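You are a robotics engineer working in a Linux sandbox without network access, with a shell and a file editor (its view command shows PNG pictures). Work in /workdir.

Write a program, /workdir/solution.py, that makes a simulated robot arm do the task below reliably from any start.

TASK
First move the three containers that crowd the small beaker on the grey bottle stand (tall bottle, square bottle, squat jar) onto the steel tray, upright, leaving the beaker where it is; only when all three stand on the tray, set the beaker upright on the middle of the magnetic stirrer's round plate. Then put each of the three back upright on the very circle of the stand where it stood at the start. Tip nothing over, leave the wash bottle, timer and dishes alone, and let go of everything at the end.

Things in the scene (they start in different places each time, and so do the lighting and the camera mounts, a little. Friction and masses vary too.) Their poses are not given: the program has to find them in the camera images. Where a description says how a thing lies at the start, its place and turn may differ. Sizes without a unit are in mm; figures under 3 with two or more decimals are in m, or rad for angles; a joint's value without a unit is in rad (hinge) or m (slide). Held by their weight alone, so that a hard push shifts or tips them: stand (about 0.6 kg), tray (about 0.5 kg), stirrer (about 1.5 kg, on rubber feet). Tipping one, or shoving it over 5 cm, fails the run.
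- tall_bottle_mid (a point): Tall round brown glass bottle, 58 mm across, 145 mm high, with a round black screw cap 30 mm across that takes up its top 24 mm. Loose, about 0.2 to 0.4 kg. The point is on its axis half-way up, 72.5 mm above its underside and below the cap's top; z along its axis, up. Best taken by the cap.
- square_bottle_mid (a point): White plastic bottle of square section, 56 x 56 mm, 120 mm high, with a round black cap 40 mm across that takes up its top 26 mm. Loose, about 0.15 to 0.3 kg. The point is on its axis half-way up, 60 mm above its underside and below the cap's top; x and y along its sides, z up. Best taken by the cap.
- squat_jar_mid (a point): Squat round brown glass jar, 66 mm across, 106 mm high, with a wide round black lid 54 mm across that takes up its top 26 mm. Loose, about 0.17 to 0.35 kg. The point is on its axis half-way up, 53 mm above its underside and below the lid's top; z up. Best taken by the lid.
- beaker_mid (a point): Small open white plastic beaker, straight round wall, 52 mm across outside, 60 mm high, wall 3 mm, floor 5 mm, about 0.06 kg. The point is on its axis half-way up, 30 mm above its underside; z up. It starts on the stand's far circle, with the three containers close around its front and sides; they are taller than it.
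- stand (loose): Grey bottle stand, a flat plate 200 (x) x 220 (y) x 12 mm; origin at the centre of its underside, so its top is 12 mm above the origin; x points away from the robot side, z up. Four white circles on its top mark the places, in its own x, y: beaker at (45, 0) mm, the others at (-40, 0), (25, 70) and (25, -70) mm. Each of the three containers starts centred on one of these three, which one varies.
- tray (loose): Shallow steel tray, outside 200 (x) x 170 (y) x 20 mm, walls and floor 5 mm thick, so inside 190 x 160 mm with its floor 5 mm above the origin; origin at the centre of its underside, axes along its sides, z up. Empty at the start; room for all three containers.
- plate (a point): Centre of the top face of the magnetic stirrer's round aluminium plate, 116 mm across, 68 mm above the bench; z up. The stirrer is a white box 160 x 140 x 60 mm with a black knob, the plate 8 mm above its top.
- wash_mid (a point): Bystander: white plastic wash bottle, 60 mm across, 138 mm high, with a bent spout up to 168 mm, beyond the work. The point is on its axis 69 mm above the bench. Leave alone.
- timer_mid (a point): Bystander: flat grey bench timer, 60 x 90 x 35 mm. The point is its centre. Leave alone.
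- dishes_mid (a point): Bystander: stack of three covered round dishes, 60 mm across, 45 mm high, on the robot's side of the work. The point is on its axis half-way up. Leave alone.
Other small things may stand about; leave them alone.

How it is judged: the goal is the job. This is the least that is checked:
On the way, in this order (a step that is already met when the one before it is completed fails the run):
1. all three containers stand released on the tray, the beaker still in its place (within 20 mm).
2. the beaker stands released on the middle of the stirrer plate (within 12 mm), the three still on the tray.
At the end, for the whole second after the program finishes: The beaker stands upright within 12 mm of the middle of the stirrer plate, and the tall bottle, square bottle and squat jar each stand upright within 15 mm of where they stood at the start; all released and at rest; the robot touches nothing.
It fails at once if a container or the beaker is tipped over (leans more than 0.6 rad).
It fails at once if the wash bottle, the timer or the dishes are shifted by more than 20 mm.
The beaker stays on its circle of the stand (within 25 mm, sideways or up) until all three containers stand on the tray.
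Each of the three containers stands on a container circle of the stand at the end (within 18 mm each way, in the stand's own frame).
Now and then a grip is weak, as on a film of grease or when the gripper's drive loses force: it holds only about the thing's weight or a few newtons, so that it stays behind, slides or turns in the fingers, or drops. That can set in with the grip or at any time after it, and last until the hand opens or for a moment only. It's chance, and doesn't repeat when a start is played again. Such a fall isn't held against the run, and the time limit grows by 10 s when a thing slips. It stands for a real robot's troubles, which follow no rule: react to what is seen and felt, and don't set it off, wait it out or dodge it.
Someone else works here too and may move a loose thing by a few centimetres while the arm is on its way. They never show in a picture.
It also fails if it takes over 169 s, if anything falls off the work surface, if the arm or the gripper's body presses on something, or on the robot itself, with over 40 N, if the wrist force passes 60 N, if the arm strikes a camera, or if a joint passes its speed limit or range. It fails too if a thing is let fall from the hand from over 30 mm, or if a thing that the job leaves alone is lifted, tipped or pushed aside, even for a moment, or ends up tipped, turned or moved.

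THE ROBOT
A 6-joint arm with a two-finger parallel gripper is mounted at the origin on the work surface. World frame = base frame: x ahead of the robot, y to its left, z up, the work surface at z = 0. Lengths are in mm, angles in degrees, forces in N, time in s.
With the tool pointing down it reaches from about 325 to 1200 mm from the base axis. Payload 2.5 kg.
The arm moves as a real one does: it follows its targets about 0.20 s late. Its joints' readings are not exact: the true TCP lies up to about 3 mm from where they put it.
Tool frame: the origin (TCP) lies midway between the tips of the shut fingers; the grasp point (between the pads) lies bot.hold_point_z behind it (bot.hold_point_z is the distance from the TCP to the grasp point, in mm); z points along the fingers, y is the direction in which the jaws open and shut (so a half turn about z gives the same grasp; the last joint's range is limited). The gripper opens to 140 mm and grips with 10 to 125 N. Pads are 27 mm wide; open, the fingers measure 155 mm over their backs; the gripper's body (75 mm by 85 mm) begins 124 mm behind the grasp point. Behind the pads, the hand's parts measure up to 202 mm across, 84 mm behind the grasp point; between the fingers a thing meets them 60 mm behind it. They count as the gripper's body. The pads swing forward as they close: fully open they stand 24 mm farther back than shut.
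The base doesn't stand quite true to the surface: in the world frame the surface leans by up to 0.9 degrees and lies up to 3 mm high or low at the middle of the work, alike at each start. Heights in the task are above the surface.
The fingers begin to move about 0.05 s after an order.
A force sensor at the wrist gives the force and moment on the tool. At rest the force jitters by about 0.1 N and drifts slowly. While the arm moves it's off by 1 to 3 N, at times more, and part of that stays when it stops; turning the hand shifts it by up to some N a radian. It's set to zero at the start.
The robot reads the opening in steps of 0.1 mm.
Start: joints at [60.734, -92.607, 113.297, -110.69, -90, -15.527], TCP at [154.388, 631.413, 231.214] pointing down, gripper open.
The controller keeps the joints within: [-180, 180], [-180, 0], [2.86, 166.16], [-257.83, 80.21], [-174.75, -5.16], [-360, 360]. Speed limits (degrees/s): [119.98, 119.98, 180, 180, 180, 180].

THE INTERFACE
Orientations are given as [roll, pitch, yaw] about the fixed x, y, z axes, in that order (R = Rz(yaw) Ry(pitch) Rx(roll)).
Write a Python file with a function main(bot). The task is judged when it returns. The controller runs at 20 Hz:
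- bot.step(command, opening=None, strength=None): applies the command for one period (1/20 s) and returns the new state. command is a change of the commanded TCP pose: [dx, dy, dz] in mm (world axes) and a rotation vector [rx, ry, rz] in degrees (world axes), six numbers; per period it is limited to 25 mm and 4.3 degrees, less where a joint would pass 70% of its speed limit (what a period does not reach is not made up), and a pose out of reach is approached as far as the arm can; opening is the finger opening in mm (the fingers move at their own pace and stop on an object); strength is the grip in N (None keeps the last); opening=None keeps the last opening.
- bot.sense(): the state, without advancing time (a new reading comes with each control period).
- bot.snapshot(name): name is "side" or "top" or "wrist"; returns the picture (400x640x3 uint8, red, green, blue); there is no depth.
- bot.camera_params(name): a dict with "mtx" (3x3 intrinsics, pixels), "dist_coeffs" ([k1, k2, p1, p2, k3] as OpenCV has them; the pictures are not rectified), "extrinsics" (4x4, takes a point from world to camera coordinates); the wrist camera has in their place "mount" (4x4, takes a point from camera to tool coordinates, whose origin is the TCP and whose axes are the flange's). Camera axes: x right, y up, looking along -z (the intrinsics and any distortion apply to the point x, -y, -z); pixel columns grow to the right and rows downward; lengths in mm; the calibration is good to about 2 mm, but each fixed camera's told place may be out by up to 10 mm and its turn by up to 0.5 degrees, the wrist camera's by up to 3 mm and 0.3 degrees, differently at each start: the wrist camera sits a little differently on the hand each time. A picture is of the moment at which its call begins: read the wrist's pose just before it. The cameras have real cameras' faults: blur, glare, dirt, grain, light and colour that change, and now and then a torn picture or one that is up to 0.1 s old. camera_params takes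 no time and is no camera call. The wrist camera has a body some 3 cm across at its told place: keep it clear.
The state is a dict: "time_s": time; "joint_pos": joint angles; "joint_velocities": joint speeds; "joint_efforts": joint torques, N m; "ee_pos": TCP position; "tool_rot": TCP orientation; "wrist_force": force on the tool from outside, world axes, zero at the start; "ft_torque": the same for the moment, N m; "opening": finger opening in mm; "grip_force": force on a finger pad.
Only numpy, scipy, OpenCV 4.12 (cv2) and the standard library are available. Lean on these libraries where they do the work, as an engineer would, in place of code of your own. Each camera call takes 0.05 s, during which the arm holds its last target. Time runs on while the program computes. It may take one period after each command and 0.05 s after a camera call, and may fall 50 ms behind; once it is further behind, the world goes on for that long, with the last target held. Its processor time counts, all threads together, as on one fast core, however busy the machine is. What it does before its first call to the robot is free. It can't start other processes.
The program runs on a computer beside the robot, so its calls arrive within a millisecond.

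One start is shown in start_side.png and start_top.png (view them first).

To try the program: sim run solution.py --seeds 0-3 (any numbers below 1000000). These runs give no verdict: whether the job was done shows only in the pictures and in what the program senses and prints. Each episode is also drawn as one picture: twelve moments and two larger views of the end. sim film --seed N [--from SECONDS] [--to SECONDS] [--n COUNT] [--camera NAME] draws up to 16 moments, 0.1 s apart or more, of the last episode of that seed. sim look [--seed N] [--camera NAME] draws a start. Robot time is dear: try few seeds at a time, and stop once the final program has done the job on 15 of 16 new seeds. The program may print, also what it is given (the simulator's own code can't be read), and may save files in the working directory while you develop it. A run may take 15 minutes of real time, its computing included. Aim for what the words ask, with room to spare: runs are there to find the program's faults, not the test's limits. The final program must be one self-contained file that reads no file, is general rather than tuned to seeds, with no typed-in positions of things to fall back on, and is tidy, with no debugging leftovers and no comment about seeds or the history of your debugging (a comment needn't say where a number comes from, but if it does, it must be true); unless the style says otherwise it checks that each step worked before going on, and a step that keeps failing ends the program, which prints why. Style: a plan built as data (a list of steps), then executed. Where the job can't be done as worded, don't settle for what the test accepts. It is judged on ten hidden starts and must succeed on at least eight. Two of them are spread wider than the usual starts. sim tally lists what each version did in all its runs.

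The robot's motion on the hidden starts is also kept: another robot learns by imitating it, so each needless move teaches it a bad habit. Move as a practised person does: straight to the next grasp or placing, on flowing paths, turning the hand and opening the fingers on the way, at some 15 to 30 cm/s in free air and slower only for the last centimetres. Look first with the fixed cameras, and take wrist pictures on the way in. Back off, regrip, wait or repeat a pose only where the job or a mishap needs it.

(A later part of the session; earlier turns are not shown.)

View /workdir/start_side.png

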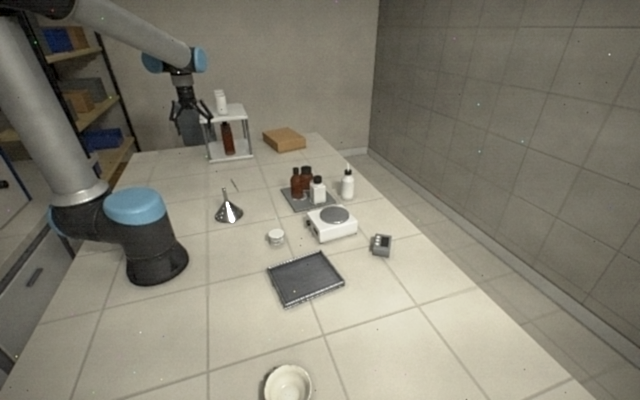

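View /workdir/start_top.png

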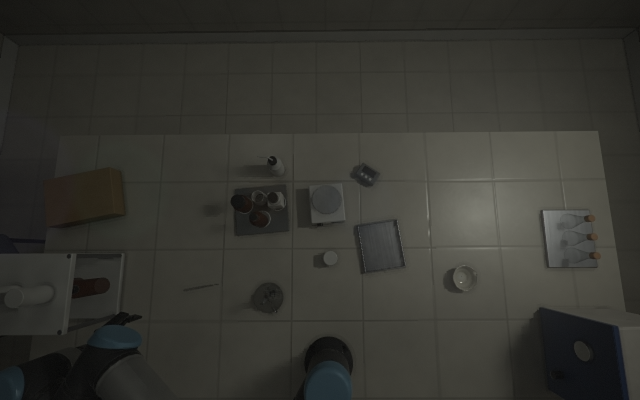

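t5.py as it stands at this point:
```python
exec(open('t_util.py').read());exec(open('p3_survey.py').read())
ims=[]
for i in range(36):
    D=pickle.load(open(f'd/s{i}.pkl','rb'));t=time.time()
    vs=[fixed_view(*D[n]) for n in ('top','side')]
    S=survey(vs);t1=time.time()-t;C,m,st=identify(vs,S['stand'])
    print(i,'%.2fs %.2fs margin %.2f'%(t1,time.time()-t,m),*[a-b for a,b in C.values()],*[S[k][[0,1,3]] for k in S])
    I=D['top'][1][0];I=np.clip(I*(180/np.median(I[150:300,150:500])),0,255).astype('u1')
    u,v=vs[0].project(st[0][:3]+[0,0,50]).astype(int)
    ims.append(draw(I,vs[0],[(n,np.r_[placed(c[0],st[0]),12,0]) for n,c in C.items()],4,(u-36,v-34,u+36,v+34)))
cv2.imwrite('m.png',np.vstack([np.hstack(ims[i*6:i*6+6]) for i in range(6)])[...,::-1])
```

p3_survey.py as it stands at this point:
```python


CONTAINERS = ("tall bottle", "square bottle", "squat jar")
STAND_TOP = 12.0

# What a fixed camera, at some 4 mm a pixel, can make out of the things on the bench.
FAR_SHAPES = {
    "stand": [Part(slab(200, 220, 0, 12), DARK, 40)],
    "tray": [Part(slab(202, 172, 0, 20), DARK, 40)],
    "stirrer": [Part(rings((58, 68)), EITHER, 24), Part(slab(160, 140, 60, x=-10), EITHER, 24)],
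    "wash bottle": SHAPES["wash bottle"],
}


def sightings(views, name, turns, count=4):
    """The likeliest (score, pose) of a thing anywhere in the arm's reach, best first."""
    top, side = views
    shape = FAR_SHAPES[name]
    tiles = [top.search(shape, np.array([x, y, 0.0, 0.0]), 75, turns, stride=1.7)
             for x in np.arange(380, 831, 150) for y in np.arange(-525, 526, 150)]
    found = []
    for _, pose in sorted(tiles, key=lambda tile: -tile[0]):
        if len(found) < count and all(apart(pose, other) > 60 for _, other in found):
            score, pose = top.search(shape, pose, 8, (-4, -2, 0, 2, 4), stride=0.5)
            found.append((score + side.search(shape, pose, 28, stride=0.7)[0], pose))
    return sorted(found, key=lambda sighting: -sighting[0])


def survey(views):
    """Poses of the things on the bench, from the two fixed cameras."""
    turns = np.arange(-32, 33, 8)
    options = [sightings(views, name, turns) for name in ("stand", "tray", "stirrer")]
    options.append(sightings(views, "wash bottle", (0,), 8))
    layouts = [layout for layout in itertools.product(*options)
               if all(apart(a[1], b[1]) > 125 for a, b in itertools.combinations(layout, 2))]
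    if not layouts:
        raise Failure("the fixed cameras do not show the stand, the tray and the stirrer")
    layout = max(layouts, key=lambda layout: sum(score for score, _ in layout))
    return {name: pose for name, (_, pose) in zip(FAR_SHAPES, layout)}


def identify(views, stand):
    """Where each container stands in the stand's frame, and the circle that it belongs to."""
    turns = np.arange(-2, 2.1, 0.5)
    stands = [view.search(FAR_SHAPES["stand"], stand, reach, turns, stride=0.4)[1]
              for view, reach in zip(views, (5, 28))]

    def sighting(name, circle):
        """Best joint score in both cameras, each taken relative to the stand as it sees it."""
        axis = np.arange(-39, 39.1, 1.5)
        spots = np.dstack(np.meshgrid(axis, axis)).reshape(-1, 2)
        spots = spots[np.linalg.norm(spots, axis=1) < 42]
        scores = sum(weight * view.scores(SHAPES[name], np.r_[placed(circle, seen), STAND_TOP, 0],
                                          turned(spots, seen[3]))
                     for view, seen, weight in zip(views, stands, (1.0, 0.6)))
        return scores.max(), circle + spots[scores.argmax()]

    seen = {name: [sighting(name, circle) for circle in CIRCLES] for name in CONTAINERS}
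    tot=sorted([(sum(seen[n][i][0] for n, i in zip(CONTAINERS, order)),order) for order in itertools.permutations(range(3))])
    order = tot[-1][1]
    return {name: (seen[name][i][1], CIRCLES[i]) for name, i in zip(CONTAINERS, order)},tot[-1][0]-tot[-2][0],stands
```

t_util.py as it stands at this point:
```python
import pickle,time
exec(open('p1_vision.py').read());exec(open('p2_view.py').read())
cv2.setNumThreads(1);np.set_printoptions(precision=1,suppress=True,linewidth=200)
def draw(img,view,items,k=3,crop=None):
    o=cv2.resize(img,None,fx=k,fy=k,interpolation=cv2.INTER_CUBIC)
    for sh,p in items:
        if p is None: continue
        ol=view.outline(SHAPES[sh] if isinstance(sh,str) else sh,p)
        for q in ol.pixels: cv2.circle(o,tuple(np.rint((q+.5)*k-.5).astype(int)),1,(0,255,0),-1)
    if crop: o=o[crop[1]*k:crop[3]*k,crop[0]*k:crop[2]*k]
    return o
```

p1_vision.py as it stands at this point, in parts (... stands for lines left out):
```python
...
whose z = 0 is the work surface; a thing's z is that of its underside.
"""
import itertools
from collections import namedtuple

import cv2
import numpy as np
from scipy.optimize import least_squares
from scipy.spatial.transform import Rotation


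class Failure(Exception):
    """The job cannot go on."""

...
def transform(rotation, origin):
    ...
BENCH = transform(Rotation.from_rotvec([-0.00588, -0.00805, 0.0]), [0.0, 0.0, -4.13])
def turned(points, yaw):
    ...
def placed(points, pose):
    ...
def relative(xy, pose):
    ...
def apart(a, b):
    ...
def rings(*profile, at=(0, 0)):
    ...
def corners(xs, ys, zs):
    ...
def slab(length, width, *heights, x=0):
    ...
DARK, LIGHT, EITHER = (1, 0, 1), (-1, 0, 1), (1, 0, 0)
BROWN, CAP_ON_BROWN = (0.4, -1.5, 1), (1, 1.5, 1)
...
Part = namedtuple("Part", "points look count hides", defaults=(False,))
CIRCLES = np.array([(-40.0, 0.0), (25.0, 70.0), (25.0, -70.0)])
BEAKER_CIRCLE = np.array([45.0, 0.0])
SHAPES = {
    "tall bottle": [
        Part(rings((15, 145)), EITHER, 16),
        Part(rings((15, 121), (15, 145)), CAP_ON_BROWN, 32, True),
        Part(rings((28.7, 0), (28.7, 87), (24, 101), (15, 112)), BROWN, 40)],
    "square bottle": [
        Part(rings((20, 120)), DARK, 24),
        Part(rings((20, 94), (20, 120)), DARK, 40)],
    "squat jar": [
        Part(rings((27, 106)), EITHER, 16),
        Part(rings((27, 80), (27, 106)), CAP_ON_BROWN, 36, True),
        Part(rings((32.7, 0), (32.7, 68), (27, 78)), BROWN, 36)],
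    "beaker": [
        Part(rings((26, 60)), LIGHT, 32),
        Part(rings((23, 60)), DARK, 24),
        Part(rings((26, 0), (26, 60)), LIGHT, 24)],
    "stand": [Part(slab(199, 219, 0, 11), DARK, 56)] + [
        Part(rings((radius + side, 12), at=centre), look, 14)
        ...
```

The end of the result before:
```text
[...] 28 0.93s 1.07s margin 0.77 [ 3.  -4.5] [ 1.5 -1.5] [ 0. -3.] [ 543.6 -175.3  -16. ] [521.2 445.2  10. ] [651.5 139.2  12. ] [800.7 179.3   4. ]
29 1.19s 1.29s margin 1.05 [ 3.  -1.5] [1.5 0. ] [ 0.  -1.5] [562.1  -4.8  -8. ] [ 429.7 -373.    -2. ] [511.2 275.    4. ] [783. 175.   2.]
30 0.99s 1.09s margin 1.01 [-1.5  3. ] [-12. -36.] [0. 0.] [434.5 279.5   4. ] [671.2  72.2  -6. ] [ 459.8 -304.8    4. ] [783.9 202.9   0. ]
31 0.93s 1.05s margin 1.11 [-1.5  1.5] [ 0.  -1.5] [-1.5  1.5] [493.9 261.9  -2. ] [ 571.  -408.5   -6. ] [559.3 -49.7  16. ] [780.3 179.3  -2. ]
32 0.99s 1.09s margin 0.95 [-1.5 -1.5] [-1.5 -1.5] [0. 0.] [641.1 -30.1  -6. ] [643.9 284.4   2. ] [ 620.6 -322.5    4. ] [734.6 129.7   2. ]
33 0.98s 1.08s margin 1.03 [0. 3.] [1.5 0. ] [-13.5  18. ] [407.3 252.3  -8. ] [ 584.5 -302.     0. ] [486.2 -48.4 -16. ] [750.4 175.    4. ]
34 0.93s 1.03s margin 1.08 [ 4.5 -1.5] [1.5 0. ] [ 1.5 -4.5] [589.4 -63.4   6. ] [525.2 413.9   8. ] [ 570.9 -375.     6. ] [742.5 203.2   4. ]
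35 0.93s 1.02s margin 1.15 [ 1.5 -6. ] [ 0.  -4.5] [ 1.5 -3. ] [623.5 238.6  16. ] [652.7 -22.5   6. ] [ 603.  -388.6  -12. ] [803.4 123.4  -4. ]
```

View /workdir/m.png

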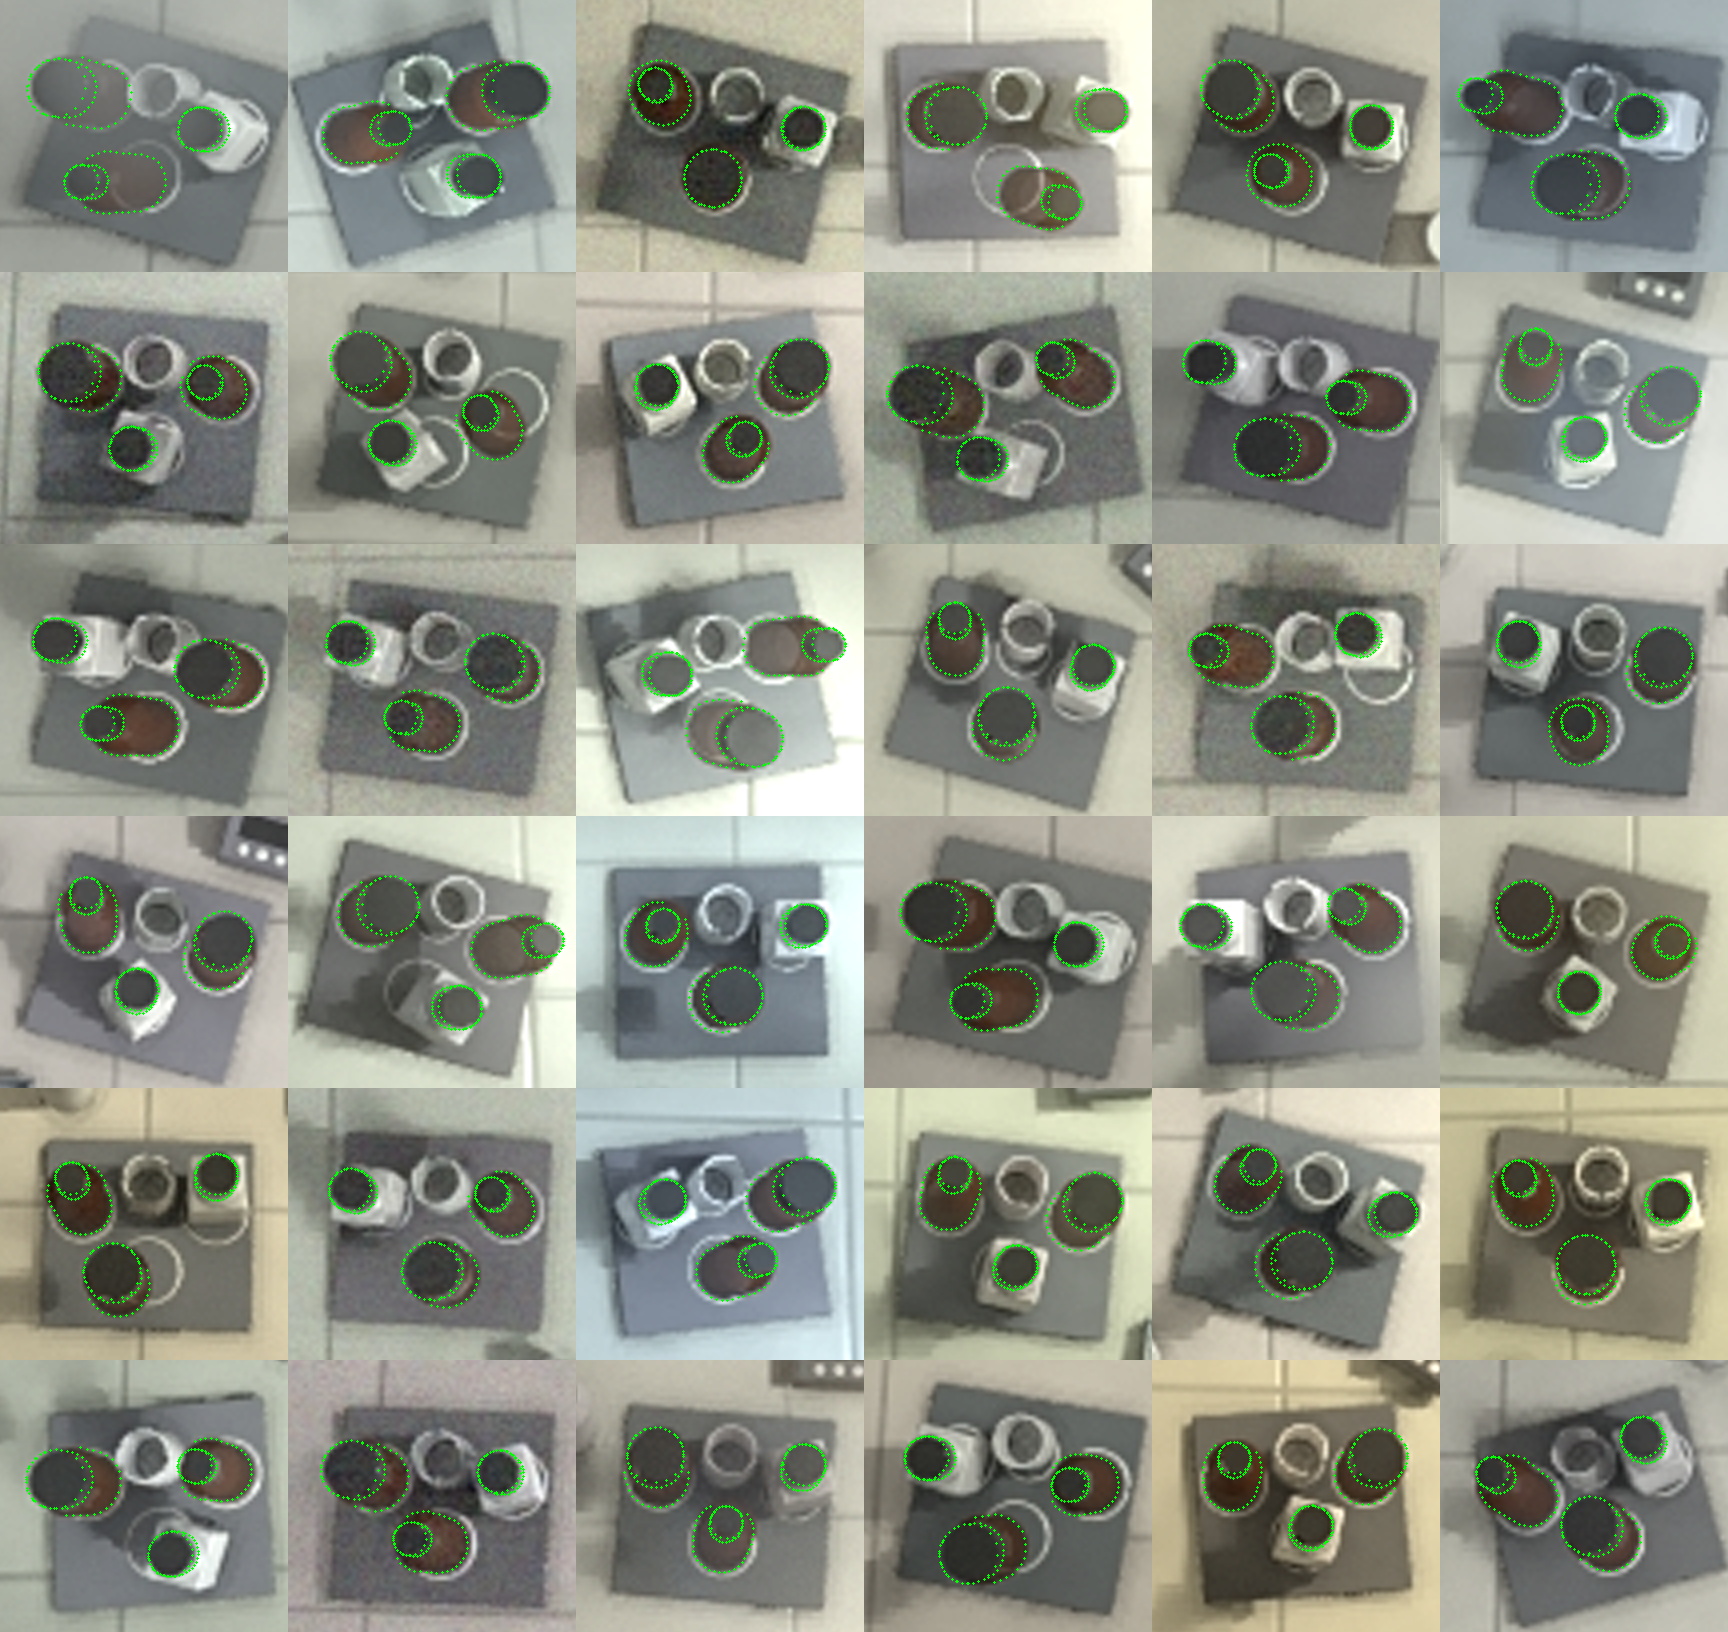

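```bash
cd /workdir; python3 - <<'E'
s=open('p3_survey.py').read()
a=s.index('    tot=sorted')
s=s[:a]+'''    order = max(itertools.permutations(range(3)),
                key=lambda order: sum(seen[name][i][0] for name, i in zip(CONTAINERS, order)))
    return {name: (seen[name][i][1], CIRCLES[i]) for name, i in zip(CONTAINERS, order)}
'''
s=s.replace("np.arange(-39, 39.1, 1.5)","np.arange(-48, 48.1, 1.5)").replace("axis=1) < 42","axis=1) < 48")
s=s.replace('''CONTAINERS = ("tall bottle", "square bottle", "squat jar")
STAND_TOP = 12.0

''','')
s+='''

def wrist_mount(params, pictures, opening):
    """The wrist camera's mount, corrected by where the pads appear in its pictures."""
    mount = params["mount"].copy()
    view = View(np.median(pictures, axis=0), params, mount)
    tip = -pad_setback(opening)
    pads = [Part(corners((-13.5, 13.5), (side * opening / 2, side * (opening / 2 + 6.5)),
                         (tip, tip - 56)), DARK, 90) for side in (-1, 1)]
    view.hide([corners((-30, 30), (side * 30, side * 120), (tip - 46, -150)) for side in (-1, 1)])
    fit = view.refine(pads, view.search(pads, np.zeros(4), 4, stride=1)[1], (0, 1, 2))
    if fit.quality > 0.6 and np.abs(fit.pose).max() < 8:
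        mount[:3, 3] -= fit.pose[:3]
    return mount
'''
open('p3_survey.py','w').write(s)
s=open('p1_vision.py').read()
s+='''
# Room taken up, as upright cylinders (x, y, radius, top) in the thing's own frame.
BULK = {
    "tall bottle": [(0, 0, 29, 112), (0, 0, 15, 145)],
    "square bottle": [(0, 0, 40, 86), (0, 0, 28, 94), (0, 0, 20, 120)],
    "squat jar": [(0, 0, 33, 80), (0, 0, 27, 106)],
    "beaker": [(0, 0, 26, 60)],
    "stirrer": [(x, y, 54, 68) for x in (-50, 30) for y in (-35, 35)],
    "wash bottle": [(0, 0, 58, 168)],  # the spout may point any way
}

# Width between the pads, height of the TCP above the underside, and force in N.
Grip = namedtuple("Grip", "width height force")
GRIPS = {
    "tall bottle": Grip(30, 124, 24),
    "square bottle": Grip(40, 97, 24),
    "squat jar": Grip(54, 82, 24),
    "beaker": Grip(52, 30, 16),
}
CONTAINERS = ("tall bottle", "square bottle", "squat jar")
SUPPORTS = {"stand": 12.0, "tray": 5.0, "stirrer": 68.0}  # height of what things stand on
JAW_ROOM = 24.0  # how much wider than the thing the fingers open

# Places on the tray that leave some 14 mm between the containers and to the walls.
TRAY_PLACES = {"tall bottle": (12, 37), "square bottle": (-41, -26), "squat jar": (48, -33)}


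def solid(name, pose):
    """Points whose hull covers a standing thing."""
    profile = [(r, z) for _, _, r, top in BULK[name] for z in (0, top)]
    return placed(rings(*profile)[::2], pose)


def pad_setback(opening):
    """How far the pads' tips stand behind the TCP."""
    return 24.0 * (opening / 140.0) ** 2.4


def hand_solids(opening):
    """Convex solids in the tool frame that cover the hand as the wrist camera sees it."""
    half, tip = opening / 2, -pad_setback(opening)
    finger = [corners((-14.5, 14.5), (half - 0.5, half + 9), (tip + 1, tip - 70)),
              np.vstack([corners((-20, 20), (half + 1, half + 48), (tip - 64,)),
                         corners((-22, 22), (6, 68), (-150,))])]
    body = corners((-38, 38), (-43, 43), (-143, -190))
    return [part * (1, side, 1) for part in finger for side in (-1, 1)] + [body]
'''
open('p1_vision.py','w').write(s)
E
cat > p4_motion.py <<'E'


# ------------------------------------------------------------------------------------ motion

PERIOD = 0.05
UP = np.array([0.0, 0.0, 1.0, 0.0])
LEVEL = np.array([1.0, 1.0, 0.0, 1.0])

Pace = namedtuple("Pace", "speed ramp")
CROSS, RISE, SINK, CLOSE_IN = Pace(260, 0.7), Pace(180, 0.5), Pace(170, 0.5), Pace(70, 0.4)
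NUDGE, CREEP = Pace(120, 0.3), Pace(5, 0.1)


class Stroke(namedtuple("Stroke", "start duration ramp velocity")):
    """A straight move with smooth ends. Strokes that overlap in time add up to a flowing path."""

    @classmethod
    def by(cls, change, start, pace):
        duration = max(np.linalg.norm(change[:3]) / pace.speed, abs(change[3]) / 50, PERIOD)
        return cls(start, duration, pace.ramp, change / duration)

    @property
    def end(self):
        return self.start + self.duration + self.ramp

    def at(self, times):
        def run(t):
            u = np.clip(t / self.ramp, 0, 1)
            return self.ramp * (u - np.sin(np.pi * u) / np.pi) / 2 + np.maximum(t - self.ramp, 0)
        since = np.asarray(times) - self.start
        return np.multiply.outer(run(since) - run(since - self.duration), self.velocity)


class Arm:
    """Plays strokes on the robot, with the tool pointing down at the bench."""

    def __init__(self, bot):
        self.bot = bot
        self.read(bot.sense())
        self.sent = tool_frame(self.state)
        self.origin, self.strokes = self.pose, []
        self.opening = self.jaw_goal = self.state["opening"]
        self.strength = None

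    def read(self, state):
        frame = tool_frame(state)
        pose = np.r_[frame[:3, 3], np.degrees(np.arctan2(frame[1, 0], frame[0, 0]))]
        if not hasattr(self, "pose"):
            self.speed = 0.0
        elif state["time_s"] > self.now:
            self.speed = apart(pose, self.pose) / (state["time_s"] - self.now)
        self.state, self.pose, self.now = state, pose, state["time_s"]

    @property
    def goal(self):
        return self.origin + sum(stroke.velocity * stroke.duration for stroke in self.strokes)

    @property
    def end(self):
        return max([self.now] + [stroke.end for stroke in self.strokes])

    def command(self, times, more=()):
        start = np.multiply.outer(np.ones_like(times), self.origin)
        return start + sum(stroke.at(times) for stroke in [*self.strokes, *more])

    def forecast(self, more=()):
        """The poses that the arm will pass through, lagging behind its commands."""
        end = max([self.end] + [stroke.end for stroke in more])
        ahead = self.command(np.arange(self.now, end + 0.5, PERIOD), more) - self.pose
        return self.pose + lfilter([0.25], [1, -0.75], ahead, axis=0)

    def add(self, change, pace):
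        self.strokes.append(Stroke.by(change, self.now, pace))

    def brake(self):
        """Let every stroke run out smoothly from now."""
        self.strokes = [stroke._replace(duration=min(stroke.duration, self.now - stroke.start))
                        for stroke in self.strokes if stroke.start < self.now]

    def halt(self):
        """Stay at the present height, at once."""
        self.origin, self.strokes = self.command(self.now) * LEVEL + self.pose * UP, []

    def tick(self):
        """Send one period's share of the strokes."""
        self.read(self.bot.sense())
        for stroke in self.strokes:
            if stroke.end < self.now:
                self.origin = self.origin + stroke.velocity * stroke.duration
        self.strokes = [stroke for stroke in self.strokes if stroke.end >= self.now]
        pose = self.command(self.now + PERIOD)
        facing = Rotation.from_euler("xz", (180, pose[3]), degrees=True)
        sent = Rotation.from_matrix(self.sent[:3, :3])
        shift, turn = pose[:3] - self.sent[:3, 3], (facing * sent.inv()).as_rotvec(degrees=True)
        share = 1 / max(1, np.linalg.norm(shift) / 22, np.linalg.norm(turn) / 4)
        shift, turn = shift * share, turn * share
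        self.sent = transform(Rotation.from_rotvec(turn, degrees=True) * sent,
                              self.sent[:3, 3] + shift)
        self.opening += np.clip(self.jaw_goal - self.opening, -5, 6)
        self.read(self.bot.step(np.r_[BENCH[:3, :3] @ shift, BENCH[:3, :3] @ turn].tolist(),
                                opening=float(self.opening), strength=self.strength))


class Clearance:
    """The room between the hand, with what it holds, and the things on the bench."""

    def __init__(self, cylinders, opening, load=None):
        half = opening / 2
        # Level slices: half sizes along the tool's x and y, rounding, height above the TCP.
        slices = [(14, half + 8, 0, 0), (18, half + 25, 0, 45), (20, half + 48, 0, 60),
                  (40, 75, 0, 125)]
        self.floor = 65.0  # above the low things that lie about
        if load:
            radius, hang = load
            slices.append((0, 0, radius, -hang))
            self.floor += hang
        self.slices, self.cylinders = np.array(slices, float), np.array(cylinders, float)
        self.touching = self.cylinders[:, 3] - self.slices[:, 3:]

    def gaps(self, poses):
        """Sideways gaps [pose, slice, cylinder]."""
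        offsets = (self.cylinders[:, :2] - poses[:, None, :2]) @ (1, 1j)
        offsets = (offsets * np.exp(-1j * np.radians(poses[:, 3:])))[:, None]
        x = np.maximum(np.abs(offsets.real) - self.slices[:, 0:1], 0)
        y = np.maximum(np.abs(offsets.imag) - self.slices[:, 1:2], 0)
        return np.hypot(x, y) - self.slices[:, 2:3] - self.cylinders[:, 2]

    def best_yaw(self, pose, liked):
        """The yaw nearest to the liked one that leaves the hand ample room at a pose."""
        yaws = np.arange(-80.0, 101.0, 5)
        gaps = self.gaps(pose * (1, 1, 1, 0) + np.outer(yaws, (0, 0, 0, 1)))
        in_the_way = (self.touching + 6 > pose[2]) & (self.slices[:, 2:3] == 0)
        room = np.where(in_the_way, gaps, np.inf).min((1, 2))
        return yaws[(np.minimum(room, 18) - 0.12 * np.abs(yaws - liked)).argmax()]

    def heights(self, path, margin, shaft):
        """The least TCP height along a path. Within the shaft of either end it moves vertically."""
        gaps = self.gaps(path)
        at_ends = np.where(gaps[[0, -1]] > 3, gaps[[0, -1]] - 3, margin).min(0)
        least = np.where(gaps < np.minimum(margin, at_ends), self.touching + margin, 0).max((1, 2))
        away = np.linalg.norm(path[:, None, :2] - path[[0, -1], :2], axis=2).min(1)
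        least = np.maximum(least, self.floor + margin - 15 - np.interp(away, (3, 25), (35, 0)))
        return np.where(away < shaft, 0, least)

    def blocked(self, path, margin, shaft):
        return bool((path[:, 2] < self.heights(path, margin, shaft) - 1).any())


def route(arm, goal, clearance):
    """Strokes that rise, cross and sink to a goal, overlapping as far as there is room."""
    start, margin, shaft = arm.goal, 15.0, 2.0
    line = np.linspace(start, goal, 120)
    arch = goal[2] + min(35, 0.25 * apart(start, goal))
    top = max(start[2], arch, clearance.heights(line, margin, shaft).max() + 3)
    rise = Stroke.by((top - start[2]) * UP, arm.now, RISE)
    for delay in np.arange(arm.now, max(arm.end, rise.end) + 0.3, PERIOD):
        cross = Stroke.by((goal - start) * LEVEL, delay, CROSS)
        if not clearance.blocked(arm.forecast([rise, cross]), margin, shaft):
            break
    sink = Stroke.by((goal[2] - top) * UP, 0.0, SINK)
    for delay in np.arange(max(arm.now, cross.end + 0.2 - sink.end), cross.end + 0.5, PERIOD):
        sink = sink._replace(start=delay)
        if not clearance.blocked(arm.forecast([rise, cross, sink]), margin, shaft):
            break
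    return [rise, cross, sink]
E
cat > p5_job.py <<'E'


# ------------------------------------------------------------------------------------- scene

# A thing as one wrist picture showed it, with the spread in mm to be expected of that.
Sighting = namedtuple("Sighting", "time pose spread")


class Scene:
    """Where things are believed to be, kept up to date with the wrist camera."""

    def __init__(self, bot):
        self.bot = bot
        params = {name: bot.camera_params(name) for name in ("top", "side", "wrist")}
        pictures = {name: [bot.snapshot(name) for _ in range(3)] for name in params}
        self.wrist = params["wrist"]
        self.mount = wrist_mount(self.wrist, pictures["wrist"], bot.sense()["opening"])
        views = [fixed_view(params[name], pictures[name]) for name in ("top", "side")]
        self.poses = survey(views)
        self.starts = identify(views, self.poses["stand"])
        spots = {name: spot for name, (spot, _) in self.starts.items()} | {"beaker": BEAKER_CIRCLE}
        for name, spot in spots.items():
            self.poses[name] = self.on("stand", spot)
        self.start_readings = {name: [] for name in CONTAINERS}
        self.untouched = set(CONTAINERS)
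        self.last_seen = {}
        self.confirmed = {}  # name: the later of the last two sightings that agreed
        self.last_look = -np.inf

    def on(self, support, spot):
        """The pose of a thing that stands at a spot in a support's frame."""
        return np.r_[placed(spot, self.poses[support]), SUPPORTS[support], 0.0]

    def cylinders(self, without=None):
        return [(*placed((x, y), pose), radius, pose[2] + top) for name, pose in self.poses.items()
                if name != without for x, y, radius, top in BULK.get(name, ())]

    def look(self, arm):
        """Take a wrist picture; returns it with the solids of the hand that cover part of it."""
        arm.read(self.bot.sense())
        frame = tool_frame(arm.state)
        view = View(self.bot.snapshot("wrist"), self.wrist, frame @ self.mount)
        self.last_look = arm.now
        return view, [points @ frame[:3, :3].T + frame[:3, 3]
                      for points in hand_solids(arm.state["opening"])]

    def locate(self, view, covers, name):
        """Fit a thing where it was; failing that, within some centimetres of there."""
        view.hide(covers + [solid(other, self.poses[other]) for other in GRIPS
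                            if other != name and other in self.poses])
        pose = self.poses[name]
        if view.judge(SHAPES[name], pose).visible < 0.3:
            return NO_FIT
        fit = view.find(name, pose, 4, stride=1.5) if name in self.confirmed else NO_FIT
        if fit.quality < 0.68:
            turns = (-9, -6, -3, 0, 3, 6, 9) if name in SUPPORTS else (0,)
            fit = max(fit, view.find(name, pose, 48, turns, stride=3), key=lambda f: f.quality)
        return fit if fit.quality > 0.55 and fit.visible > 0.3 else NO_FIT

    def update(self, view, covers, names, arm):
        """Follow things in a picture. A pose is believed once two pictures in a row agree."""
        seen = {}
        for name in names:
            pose = self.locate(view, covers, name).pose
            if pose is None:
                continue
            new = Sighting(arm.now, pose, 0.5 + 0.015 * arm.speed + 0.008 * apart(pose, arm.pose))
            old, seen[name] = self.last_seen.get(name), new
            if old and apart(old.pose, pose) < 1 + old.spread + new.spread:
                self.believe(name, np.average([old.pose, pose], 0, [old.spread ** -2, new.spread ** -2]))
                self.confirmed[name] = new
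        self.last_seen.update(seen)
        for name in self.untouched & set(seen) if "stand" in seen else ():
            spot = relative(seen[name].pose, seen["stand"].pose)
            if apart(spot, self.starts[name][0]) < 10:
                self.start_readings[name].append((spot, seen[name].spread ** -2))

    def believe(self, name, pose):
        """The first wrist fix also takes the fixed cameras' error out of the other poses."""
        if not self.confirmed and name == "stand":
            shift = (pose - self.poses[name]) * (1, 1, 0, 0)
            self.poses = {other: old + shift for other, old in self.poses.items()}
        self.poses[name] = pose

    def fresh(self, name, since):
        """Whether the latest sighting of a thing is confirmed and no older than a time."""
        sighting = self.confirmed.get(name)
        return sighting is not None and sighting is self.last_seen[name] and sighting.time >= since

    def forget(self, name):
        for record in (self.poses, self.last_seen, self.confirmed):
            record.pop(name, None)
        self.untouched.discard(name)

    def start_of(self, name):
        """Where a container stood at the start and the centre of its circle, in the stand's frame."""
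        spot, circle = self.starts[name]
        if self.start_readings[name]:
            spots, weights = zip(*self.start_readings[name])
            spot = np.average(spots, 0, weights)
        return spot, circle


def home_margin(spots, start, circle):
    """By how much spots are within 15 mm of the start and 18 mm each way of the circle's centre."""
    return np.minimum(15 - np.linalg.norm(spots - start, axis=-1),
                      18 - np.abs(spots - circle).max(-1))


def home_spot(start, circle):
    """The circle's centre or, for a container that began well off it, the nearest spot that is
    also close enough to where it began. None if there is no such spot."""
    axis = np.arange(-18, 18.1, 0.25)
    spots = circle + np.dstack(np.meshgrid(axis, axis)).reshape(-1, 2)
    margins = home_margin(spots, start, circle)
    if margins.max() < -1:
        return None
    spots = spots[margins >= min(margins.max(), 4)]
    return spots[np.linalg.norm(spots - circle, axis=1).argmin()]


# --------------------------------------------------------------------------------------- job

Put = namedtuple("Put", "thing support")
Check = namedtuple("Check", "puts")

TO_TRAY = [Put(name, "tray") for name in CONTAINERS]  # tallest first, which frees the hand's way
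TO_PLATE = [Put("beaker", "stirrer")]
TO_STAND = [Put(name, "stand") for name in reversed(CONTAINERS)]
PLAN = [*TO_TRAY, Check(TO_TRAY), *TO_PLATE, *TO_STAND, Check(TO_PLATE + TO_STAND)]

TRIES = 4
LOOK_EVERY = 0.2


class Mishap(Exception):
    """This try at a step went wrong; another may work."""


class Job:
    def __init__(self, bot):
        self.scene, self.arm = Scene(bot), Arm(bot)
        self.held = None  # name of the thing in the hand
        self.in_hand = None  # its pose in the frame of the hand's pose
        self.spots = {}
        self.homes = {}

    def run(self, plan):
        for step in plan:
            if isinstance(step, Put):
                self.put(step)
            else:
                self.check(step)
        self.retreat()
        while self.arm.end > self.arm.now:
            self.arm.tick()

    # -- where things belong

    def tray_spot(self, name):
        """The tray's layout is mirrored so as to keep the hand away from the wash bottle."""
        if not self.spots:
            poses = self.scene.poses
            wash, stand = (relative(poses[other], poses["tray"]) for other in ("wash bottle", "stand"))
            away_from = stand if np.linalg.norm(wash) > 200 else -wash
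            mirror = -np.copysign(1, (wash[0], away_from[1]))
            self.spots = {thing: mirror * spot for thing, spot in TRAY_PLACES.items()}
        return self.spots[name]

    def home(self, name):
        if name not in self.homes:
            start, circle = self.scene.start_of(name)
            spot = home_spot(start, circle)
            if apart(start, circle) > 11:
                print(f"The {name} began {apart(start, circle):.0f} mm off its circle's centre; "
                      + ("no spot is near enough to both, so it goes on the centre." if spot is None
                         else f"it goes back {apart(spot, circle):.0f} mm off it."))
            self.homes[name] = circle if spot is None else spot
        return self.homes[name]

    def spot(self, step):
        """Where a step puts its thing, in the support's frame."""
        if step.support == "tray":
            return self.tray_spot(step.thing)
        return self.home(step.thing) if step.support == "stand" else np.zeros(2)

    def met(self, step):
        pose, goal = self.scene.poses[step.thing], self.scene.on(step.support, self.spot(step))
        allowed = {"tray": 12, "stirrer": 7, "stand": 4}[step.support]
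        return apart(pose, goal) < allowed and abs(pose[2] - goal[2]) < 3

    # -- steps

    def put(self, step):
        for _ in range(TRIES):
            try:
                self.pick(step.thing)
                self.place(step)
                return
            except Mishap as mishap:
                reason = mishap
                print(f"{self.arm.now:.1f} s: {reason}")
                raise Failure(str(reason))
        raise Failure(f"could not put the {step.thing} on the {step.support}: {reason}")

    def check(self, check):
        for step in check.puts:
            if not self.met(step):
                print(f"{self.arm.now:.1f} s: the {step.thing} is out of place")
                self.put(step)

    def pick(self, name):
        arm, scene, grip = self.arm, self.scene, GRIPS[name]
        opening = grip.width + JAW_ROOM
        above = BULK[name][-1][3] - grip.height + 15

        def grasp_pose():
            pose = scene.poses[name] + grip.height * UP
            pose[3] = Clearance(scene.cylinders(name), opening).best_yaw(pose, 0)
            return pose

        self.approach(name, grasp_pose, above, opening)
        arm.add((grasp_pose() - arm.goal) * UP, CLOSE_IN)
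        resting = arm.state["wrist_force"][2]
        while arm.pose[2] > arm.goal[2] + 2.5:
            self.tick()
            if arm.state["wrist_force"][2] - resting > 8:
                arm.halt()
                raise Mishap(f"the fingers ran into something at the {name}")
        arm.jaw_goal, arm.strength = grip.width - 15, grip.force
        deadline = arm.now + 1.2
        while arm.now < deadline and arm.state["grip_force"] < 0.7 * grip.force:
            self.tick()
        if abs(arm.state["opening"] - grip.width) > 4:
            raise Mishap(f"the fingers missed the {name}")
        self.held, self.in_hand = name, (scene.poses[name] - arm.pose) * UP
        scene.forget(name)
        self.observe([])

    def place(self, step):
        arm, scene, name = self.arm, self.scene, step.thing
        opening = GRIPS[name].width + JAW_ROOM

        def release_pose():
            pose = scene.on(step.support, self.spot(step)) - self.in_hand * UP
            pose[3] = Clearance(scene.cylinders(), opening).best_yaw(pose, 0)
            return pose

        self.approach(step.support, release_pose, 28, opening)
        self.set_down(release_pose()[2])
        self.release(SUPPORTS[step.support])
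        if not self.met(step):
            raise Mishap(f"the {name} did not come to stand in its place")

    # -- moves

    def tick(self):
        self.arm.tick()
        if self.held and self.arm.state["opening"] < GRIPS[self.held].width - 6:
            raise Mishap(f"the {self.held} slipped out of the fingers")

    def observe(self, names):
        """One wrist picture: follows the named things and whatever is in the hand."""
        view, covers = self.scene.look(self.arm)
        if self.held:
            pose = self.arm.pose * (1, 1, 1, 0) + self.in_hand
            view.hide(covers)
            self.hand_fit = view.refine(SHAPES[self.held], pose, (0, 1))
            covers = covers + [solid(self.held, pose)]
        self.scene.update(view, covers, names, self.arm)

    def around(self, pose):
        """What matters for a grasp or a placing at a pose, supports first."""
        poses = self.scene.poses
        return [name for name in (*SUPPORTS, *GRIPS, "wash bottle")
                if name in poses and apart(poses[name], pose) < (110 if name in SUPPORTS else 170)]

    def clearance(self, opening):
        load = self.held and (BULK[self.held][0][2], -self.in_hand[2])
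        return Clearance(self.scene.cylinders(), opening, load)

    def approach(self, target, final_pose, above, opening):
        """Travel to just above a pose, steering by pictures of the target taken on the way.
        Returns a little before the arm arrives, so that the last move flows on from this one."""
        arm, scene = self.arm, self.scene
        start, goal = arm.pose, final_pose() + above * UP
        widest = max(opening, min(arm.state["opening"], 80))
        arm.strokes += route(arm, goal, self.clearance(widest))
        deadline = arm.end + 4
        while arm.now < deadline:
            if not self.held and apart(arm.pose, start) > min(15, apart(start, goal) - 3):
                arm.jaw_goal = opening
            if apart(arm.pose, goal) < 240 and arm.now >= scene.last_look + LOOK_EVERY - 0.01:
                self.observe(self.around(goal))
                new = final_pose() + above * UP
                if abs(new[3] - goal[3]) <= 10:
                    new[3] = goal[3]
                goal = new
                if np.abs(goal - arm.goal).max() > 0.3:
                    arm.add(goal - arm.goal, NUDGE._replace(ramp=np.clip(
                        max(arm.end - arm.now - 0.7, np.abs(goal - arm.goal).max() / 30), 0.25, 0.6)))
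                if self.clearance(widest).blocked(arm.forecast(), 5, 6):
                    arm.brake()
                    arm.strokes += route(arm, goal, self.clearance(widest))
                    deadline = max(deadline, min(arm.end + 2, deadline + 3))
            if (arm.end - arm.now < 0.4 and scene.fresh(target, arm.now - 0.5)
                    and apart(arm.pose, goal) < 8):
                return
            self.tick()
        raise Mishap(f"the wrist camera does not find the {target}")

    def set_down(self, height):
        """Lower the held thing to just short of a TCP height, then creep on until it lands."""
        arm = self.arm
        arm.add((height + 1.2 - arm.goal[2]) * UP, CLOSE_IN)
        arm.strokes.append(Stroke.by(-6 * UP, arm.end - 0.05, CREEP))
        forces = [arm.state["wrist_force"][2]]
        while arm.end > arm.now:
            self.tick()
            force = arm.state["wrist_force"][2]
            if force - np.median(forces[-5:]) > (1.8 if arm.pose[2] < height + 2 else 5):
                break
            forces.append(force)
        arm.halt()

    def release(self, level):
        """Open the fingers and see where the thing then stands."""
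        arm, scene, name = self.arm, self.scene, self.held
        self.held = None
        scene.poses[name] = np.r_[arm.pose[:2], level, 0.0]
        arm.jaw_goal = GRIPS[name].width + JAW_ROOM
        deadline, since = arm.now + 2, arm.now
        while arm.now < deadline:
            self.tick()
            if arm.state["opening"] > GRIPS[name].width + 8:
                self.observe([name])
                if scene.fresh(name, since):
                    return
        raise Mishap(f"the {name} is not seen standing between the open fingers")

    def retreat(self):
        """Rise clear of everything nearby."""
        self.arm.add((185 - self.arm.goal[2]) * UP, RISE)


def main(bot):
    cv2.setNumThreads(1)
    try:
        Job(bot).run(PLAN)
        print("Done.")
    except Failure as failure:
        print(f"Stopped: {failure}.")
E
sed -i 's/^from scipy.optimize import least_squares/&\nfrom scipy.signal import lfilter/' p1_vision.py
cat > harness.py <<'E'


import pickle as _pk, time as _tm, traceback as _tb
_main = main
_L = dict(steps=[], pics=[], fits=[], ev=[], hand=[])
class _Bot:
    def __init__(s, b): s.b = b; s.hold_point_z = b.hold_point_z
    def sense(s): return s.b.sense()
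    def camera_params(s, n): return s.b.camera_params(n)
    def snapshot(s, n):
        st = s.b.sense(); I = s.b.snapshot(n); _L['pics'].append((n, st, I)); return I
    def step(s, c, opening=None, strength=None):
        st = s.b.step(c, opening=opening, strength=strength); _L['steps'].append((c, opening, strength, st)); return st
def _wrap(cls, name):
    f = getattr(cls, name, None)
    if f is None: return
    def g(self, *a, **k):
        _L['job'] = self if cls is Job else _L.get('job')
        _L['ev'].append((_B.sense()['time_s'], name, [x for x in a if isinstance(x, (str, tuple, float))]))
        return f(self, *a, **k)
    setattr(cls, name, g)
for _n in ('pick', 'place', 'set_down', 'release', 'retreat', 'recover'): _wrap(Job, _n)
_wrap(Arm, 'brake'); _wrap(Arm, 'halt')
_loc = Scene.locate
def _locate(self, view, covers, name, *a, **k):
    t = _tm.process_time(); f = _loc(self, view, covers, name, *a, **k)
    _L['fits'].append((len(_L['pics']) - 1, name, tuple(f), _tm.process_time() - t)); return f
Scene.locate = _locate
_obs = Job.observe
def _observe(self, *a):
    try: return _obs(self, *a)
    finally:
        if self.held: _L['hand'].append((len(_L['pics']) - 1, self.held, self.in_hand.copy(), self.arm.pose.copy(), tuple(getattr(self, 'hand_fit', ()))))
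Job.observe = _observe
def main(bot):
    global _B
    _B = bot
    try: _main(_Bot(bot))
    except Exception: print(_tb.format_exc()[-900:])
    finally:
        j = _L.pop('job', None); key = '%.2f' % bot.camera_params('top')['extrinsics'][0, 3]
        _L['params'] = {n: bot.camera_params(n) for n in ('top', 'side', 'wrist')}
        if j:
            sc = j.scene; _L['mount'] = sc.mount; _L['poses'] = sc.poses
            try:
                out = []
                for n in CONTAINERS:
                    s, c = sc.start_of(n); p = relative(sc.poses[n], sc.poses['stand'])
                    out.append('%s start %s end %s m %.1f' % (n[:4], (s - c).round(1), (p - c).round(1), home_margin(p, s, c)))
                print('RES', ' | '.join(out), '| beaker %.1f' % apart(sc.poses['beaker'], sc.poses['stirrer']))
            except Exception as e: print('nores', e)
        print('KEY', key)
        _pk.dump(_L, open('/workdir/d/k%s.pkl' % key, 'wb'))
E
cat > go.sh <<'E'
#!/bin/bash
cd /workdir; cat p1_vision.py p2_view.py p3_survey.py p4_motion.py p5_job.py > solution.py; cat solution.py harness.py > dev.py
sim run dev.py --seeds $1 > last.log 2>&1; cat last.log >> all.log
python3 - <<'P'
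import re,os
t=open('/workdir/last.log').read()
for b in re.split(r'\n(?=seed \d+:)','\n'+t):
    m=re.match(r'seed (\d+):',b);k=re.search(r'KEY (\S+)',b)
    if m and k and os.path.exists(f'/workdir/d/k{k[1]}.pkl'): os.rename(f'/workdir/d/k{k[1]}.pkl',f'/workdir/d/r{m[1]}.pkl')
P
grep -v -e KEY -e 'printed:' last.log | sed 's/(forces smoothed over 0.04 s; joint_speed as a share of its limit)//'
E
chmod +x go.sh; cat p1_vision.py p2_view.py p3_survey.py p4_motion.py p5_job.py > solution.py
cat > t6.py <<'E'
import pickle;from solution import *
np.set_printoptions(precision=1,suppress=True)
ims=[]
D=pickle.load(open('d/s7.pkl','rb'));M=wrist_mount(*D['wrist'],140);print(M[:3,3]-D['wrist'][0]['mount'][:3,3])
p,o,l=pickle.load(open('d/w7.pkl','rb'))
for tag,s,I in [o[0],o[1],o[3],o[4]]:
    v=View(I,p,M);v.hide(hand_solids(s['opening']));J=I.copy();J[v.mask==0]=J[v.mask==0]*[1,.5,.5]+[0,0,60];ims.append(J)
cv2.imwrite('m.png',np.vstack([np.hstack(ims[:2]),np.hstack(ims[2:])])[...,::-1])
E
python3 t6.py
```

View /workdir/m.png

```text
[0. 0. 0.]
```

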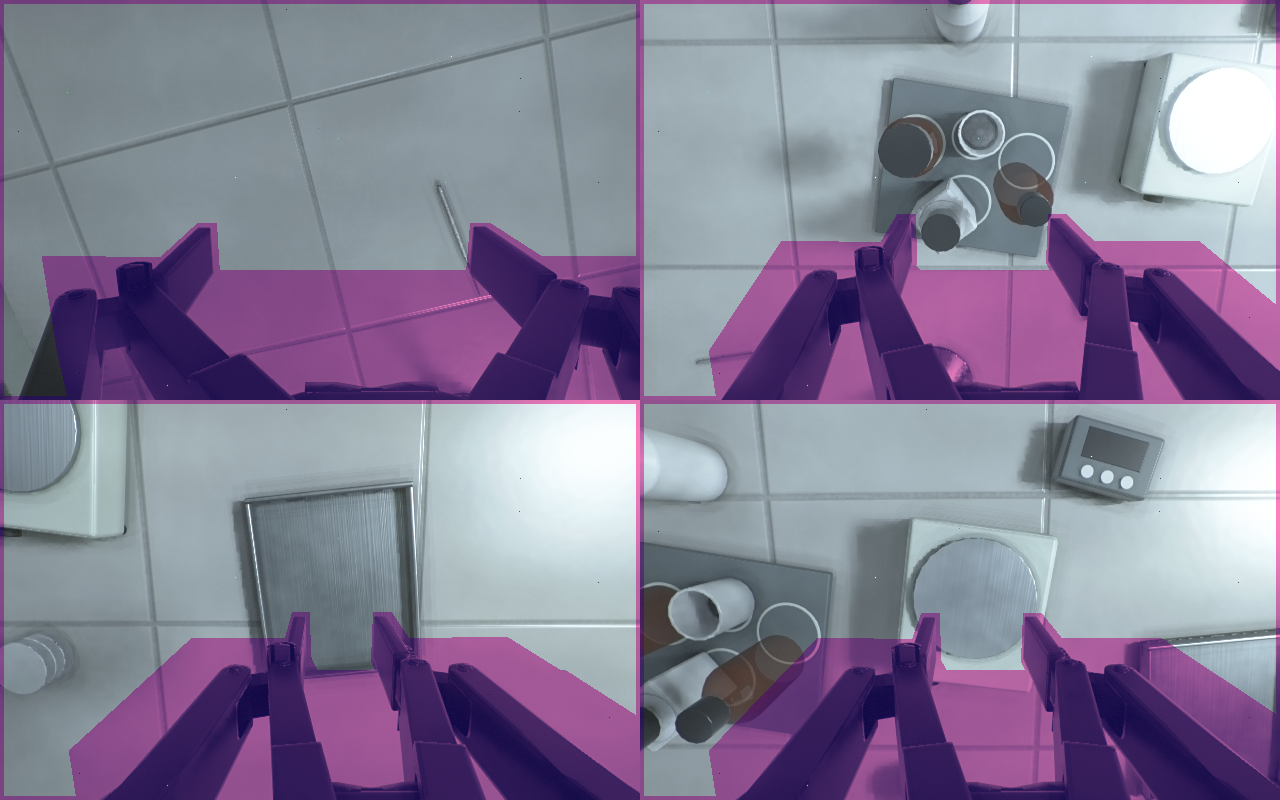

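```bash
cd /workdir; python3 - <<'E'
s=open('p1_vision.py').read()
s=s.replace("corners((-20, 20), (half + 1, half + 48), (tip - 64,))","corners((-18, 15), (half + 1, half + 36), (tip - 64,))").replace("corners((-22, 22), (6, 68), (-150,))","corners((-18, 15), (8, 60), (-150,))").replace("corners((-38, 38), (-43, 43), (-143, -190))","corners((-38, 12), (-43, 43), (-143,))")
open('p1_vision.py','w').write(s)
s=open('p3_survey.py').read()
s=s.replace("corners((-30, 30), (side * 30, side * 120), (tip - 46, -150))","corners((-30, 16), (side * 60, side * 120), (tip - 46, -150))")
open('p3_survey.py','w').write(s)
E
cat p1_vision.py p2_view.py p3_survey.py p4_motion.py p5_job.py > solution.py; python3 t6.py; python3 - <<'E'
import pickle;from solution import *
np.set_printoptions(precision=1,suppress=True)
R=[]
for i in range(36):
    D=pickle.load(open(f'd/s{i}.pkl','rb'));M=wrist_mount(*D['wrist'],140);R.append(M[:3,3]-D['wrist'][0]['mount'][:3,3])
print(np.array(R).T,np.mean(R,0),np.std(R,0))
E
```

View /workdir/m.png

```text
[-0.7  1.   4. ]
[[ 0.7  0.6  1.4 -0.9 -1.4 -2.9 -0.7 -0.7 -0.  -1.   0.8  1.5 -1.6 -0.8
   0.3 -0.9  0.9 -2.4  0.9 -0.3 -0.8 -1.8 -0.1  0.1 -3.2  0.4  1.6 -1.2
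  -2.5  0.5  0.5 -2.3 -1.  -3.5  0.9  0.8]
 [-0.2  2.3 -0.1  0.5  0.4 -0.2 -0.4  1.   1.4 -0.9  2.3 -0.7  0.8 -1.2
  -0.1  3.2  0.9  0.9  0.1  2.   0.4  0.1 -0.   0.1  2.6  2.2  1.3 -1.6
   1.6  0.2  0.7 -1.9  1.1  0.6  1.4 -0. ]
 [ 3.9  3.7  2.6  4.6  0.9  2.1  5.2  4.   3.7  3.7  1.3  2.2  4.9  4.5
   3.4  4.9  4.8  5.2  4.8  3.   4.4  4.   2.3  5.6  1.7  2.5  3.6  2.2
   1.7  4.4  1.7  3.7  4.5  2.9  3.3  1. ]] [-0.5  0.6  3.4] [1.4 1.2 1.3]
```

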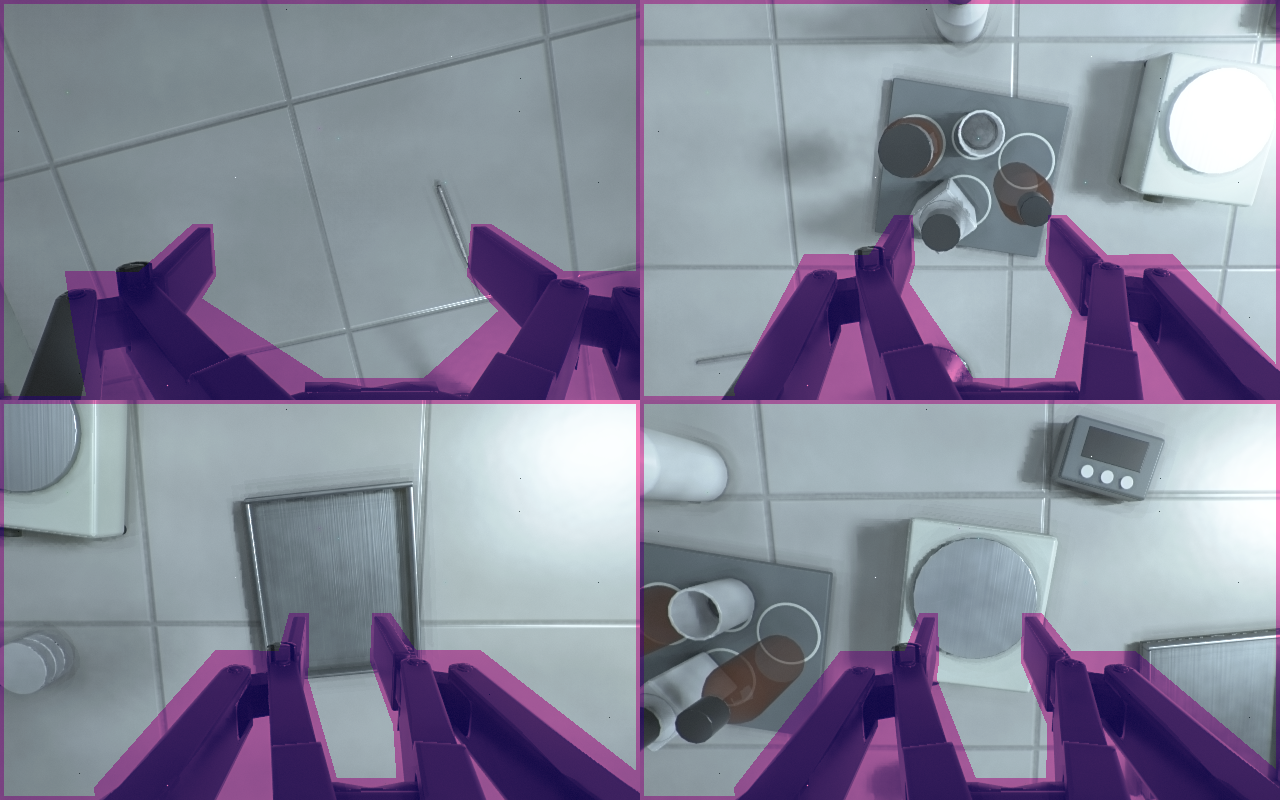

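```bash
cd /workdir; sed -i 's/corners((-18, 15), (half + 1/corners((-18, 18), (half + 1/' p1_vision.py; time ./go.sh 7,3
```

```text
seed 7: ran (2.7 s, 0.95 s of it while the program computed)
  peaks : {'wrist_N': 0.03, 'joint_speed': 0.0}
    ^^^^^
      File "/workdir/dev.py", line 565, in __init__
        self.starts = identify(views, self.poses["stand"])
                      ~~~~~~~~^^^^^^^^^^^^^^^^^^^^^^^^^^^^
      File "/workdir/dev.py", line 363, in identify
        seen = {name: [sighting(name, circle) for circle in CIRCLES] for name in CONTAINERS}
                       ~~~~~~~~^^^^^^^^^^^^^^
      File "/workdir/dev.py", line 358, in sighting
        scores = sum(weight * view.scores(SHAPES[name], np.r_[placed(circle, seen), STAND_TOP, 0],
                                          turned(spots, seen[3]))
                     for view, seen, weight in zip(views, stands, (1.0, 0.6)))
      File "/workdir/dev.py", line 358, in <genexpr>
        scores = sum(weight * view.scores(SHAPES[name], np.r_[placed(circle, seen), STAND_TOP, 0],
                                                                                    ^^^^^^^^^
    NameError: name 'STAND_TOP' is not defined
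    
seed 3: ran (2.61 s, 0.86 s of it while the program computed)
  peaks : {'wrist_N': 0.03, 'joint_speed': 0.0}
    ^^^^^
      File "/workdir/dev.py", line 565, in __init__
        self.starts = identify(views, self.poses["stand"])
                      ~~~~~~~~^^^^^^^^^^^^^^^^^^^^^^^^^^^^
      File "/workdir/dev.py", line 363, in identify
        seen = {name: [sighting(name, circle) for circle in CIRCLES] for name in CONTAINERS}
                       ~~~~~~~~^^^^^^^^^^^^^^
      File "/workdir/dev.py", line 358, in sighting
        scores = sum(weight * view.scores(SHAPES[name], np.r_[placed(circle, seen), STAND_TOP, 0],
                                          turned(spots, seen[3]))
                     for view, seen, weight in zip(views, stands, (1.0, 0.6)))
      File "/workdir/dev.py", line 358, in <genexpr>
        scores = sum(weight * view.scores(SHAPES[name], np.r_[placed(circle, seen), STAND_TOP, 0],
                                                                                    ^^^^^^^^^
    NameError: name 'STAND_TOP' is not defined
    
2 run

real	0m5.987s
user	0m0.055s
sys	0m0.009s
```

```bash
cd /workdir; python3 - <<'E'
s=open('p3_survey.py').read()
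s=s.replace('''        scores = sum(weight * view.scores(SHAPES[name], np.r_[placed(circle, seen), STAND_TOP, 0],
                                          turned(spots, seen[3]))
                     for view, seen, weight in zip(views, stands, (1.0, 0.6)))
''','''        scores = 0
        for view, frame, weight in zip(views, stands, (1.0, 0.6)):
            pose = np.r_[placed(circle, frame), SUPPORTS["stand"], 0]
            scores += weight * view.scores(SHAPES[name], pose, turned(spots, frame[3]))
''')
open('p3_survey.py','w').write(s)
E
time ./go.sh 7
```

```text
seed 7: stopped at 40.79 s: the program stopped with an error, or used up its computing time (40.79 s, 1.89 s of it while the program computed)
  peaks : {'wrist_N': 6.6, 'joint_speed': 0.34}
    Traceback (most recent call last):
      File "/workdir/dev.py", line 951, in main
        _pk.dump(_L, open('/workdir/d/k%s.pkl' % key, 'wb'))
        ~~~~~~~~^^^^^^^^^^^^^^^^^^^^^^^^^^^^^^^^^^^^^^^^^^^^
    OSError: [Errno 27] File too large
    40.8 s: the wrist camera does not find the stirrer
    Stopped: the wrist camera does not find the stirrer.
    nores 'beaker'
seed 7 drawn, picture: /workdir/pics/film_46_7.png
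1 run

real	1m6.178s
user	0m0.057s
sys	0m0.017s
```

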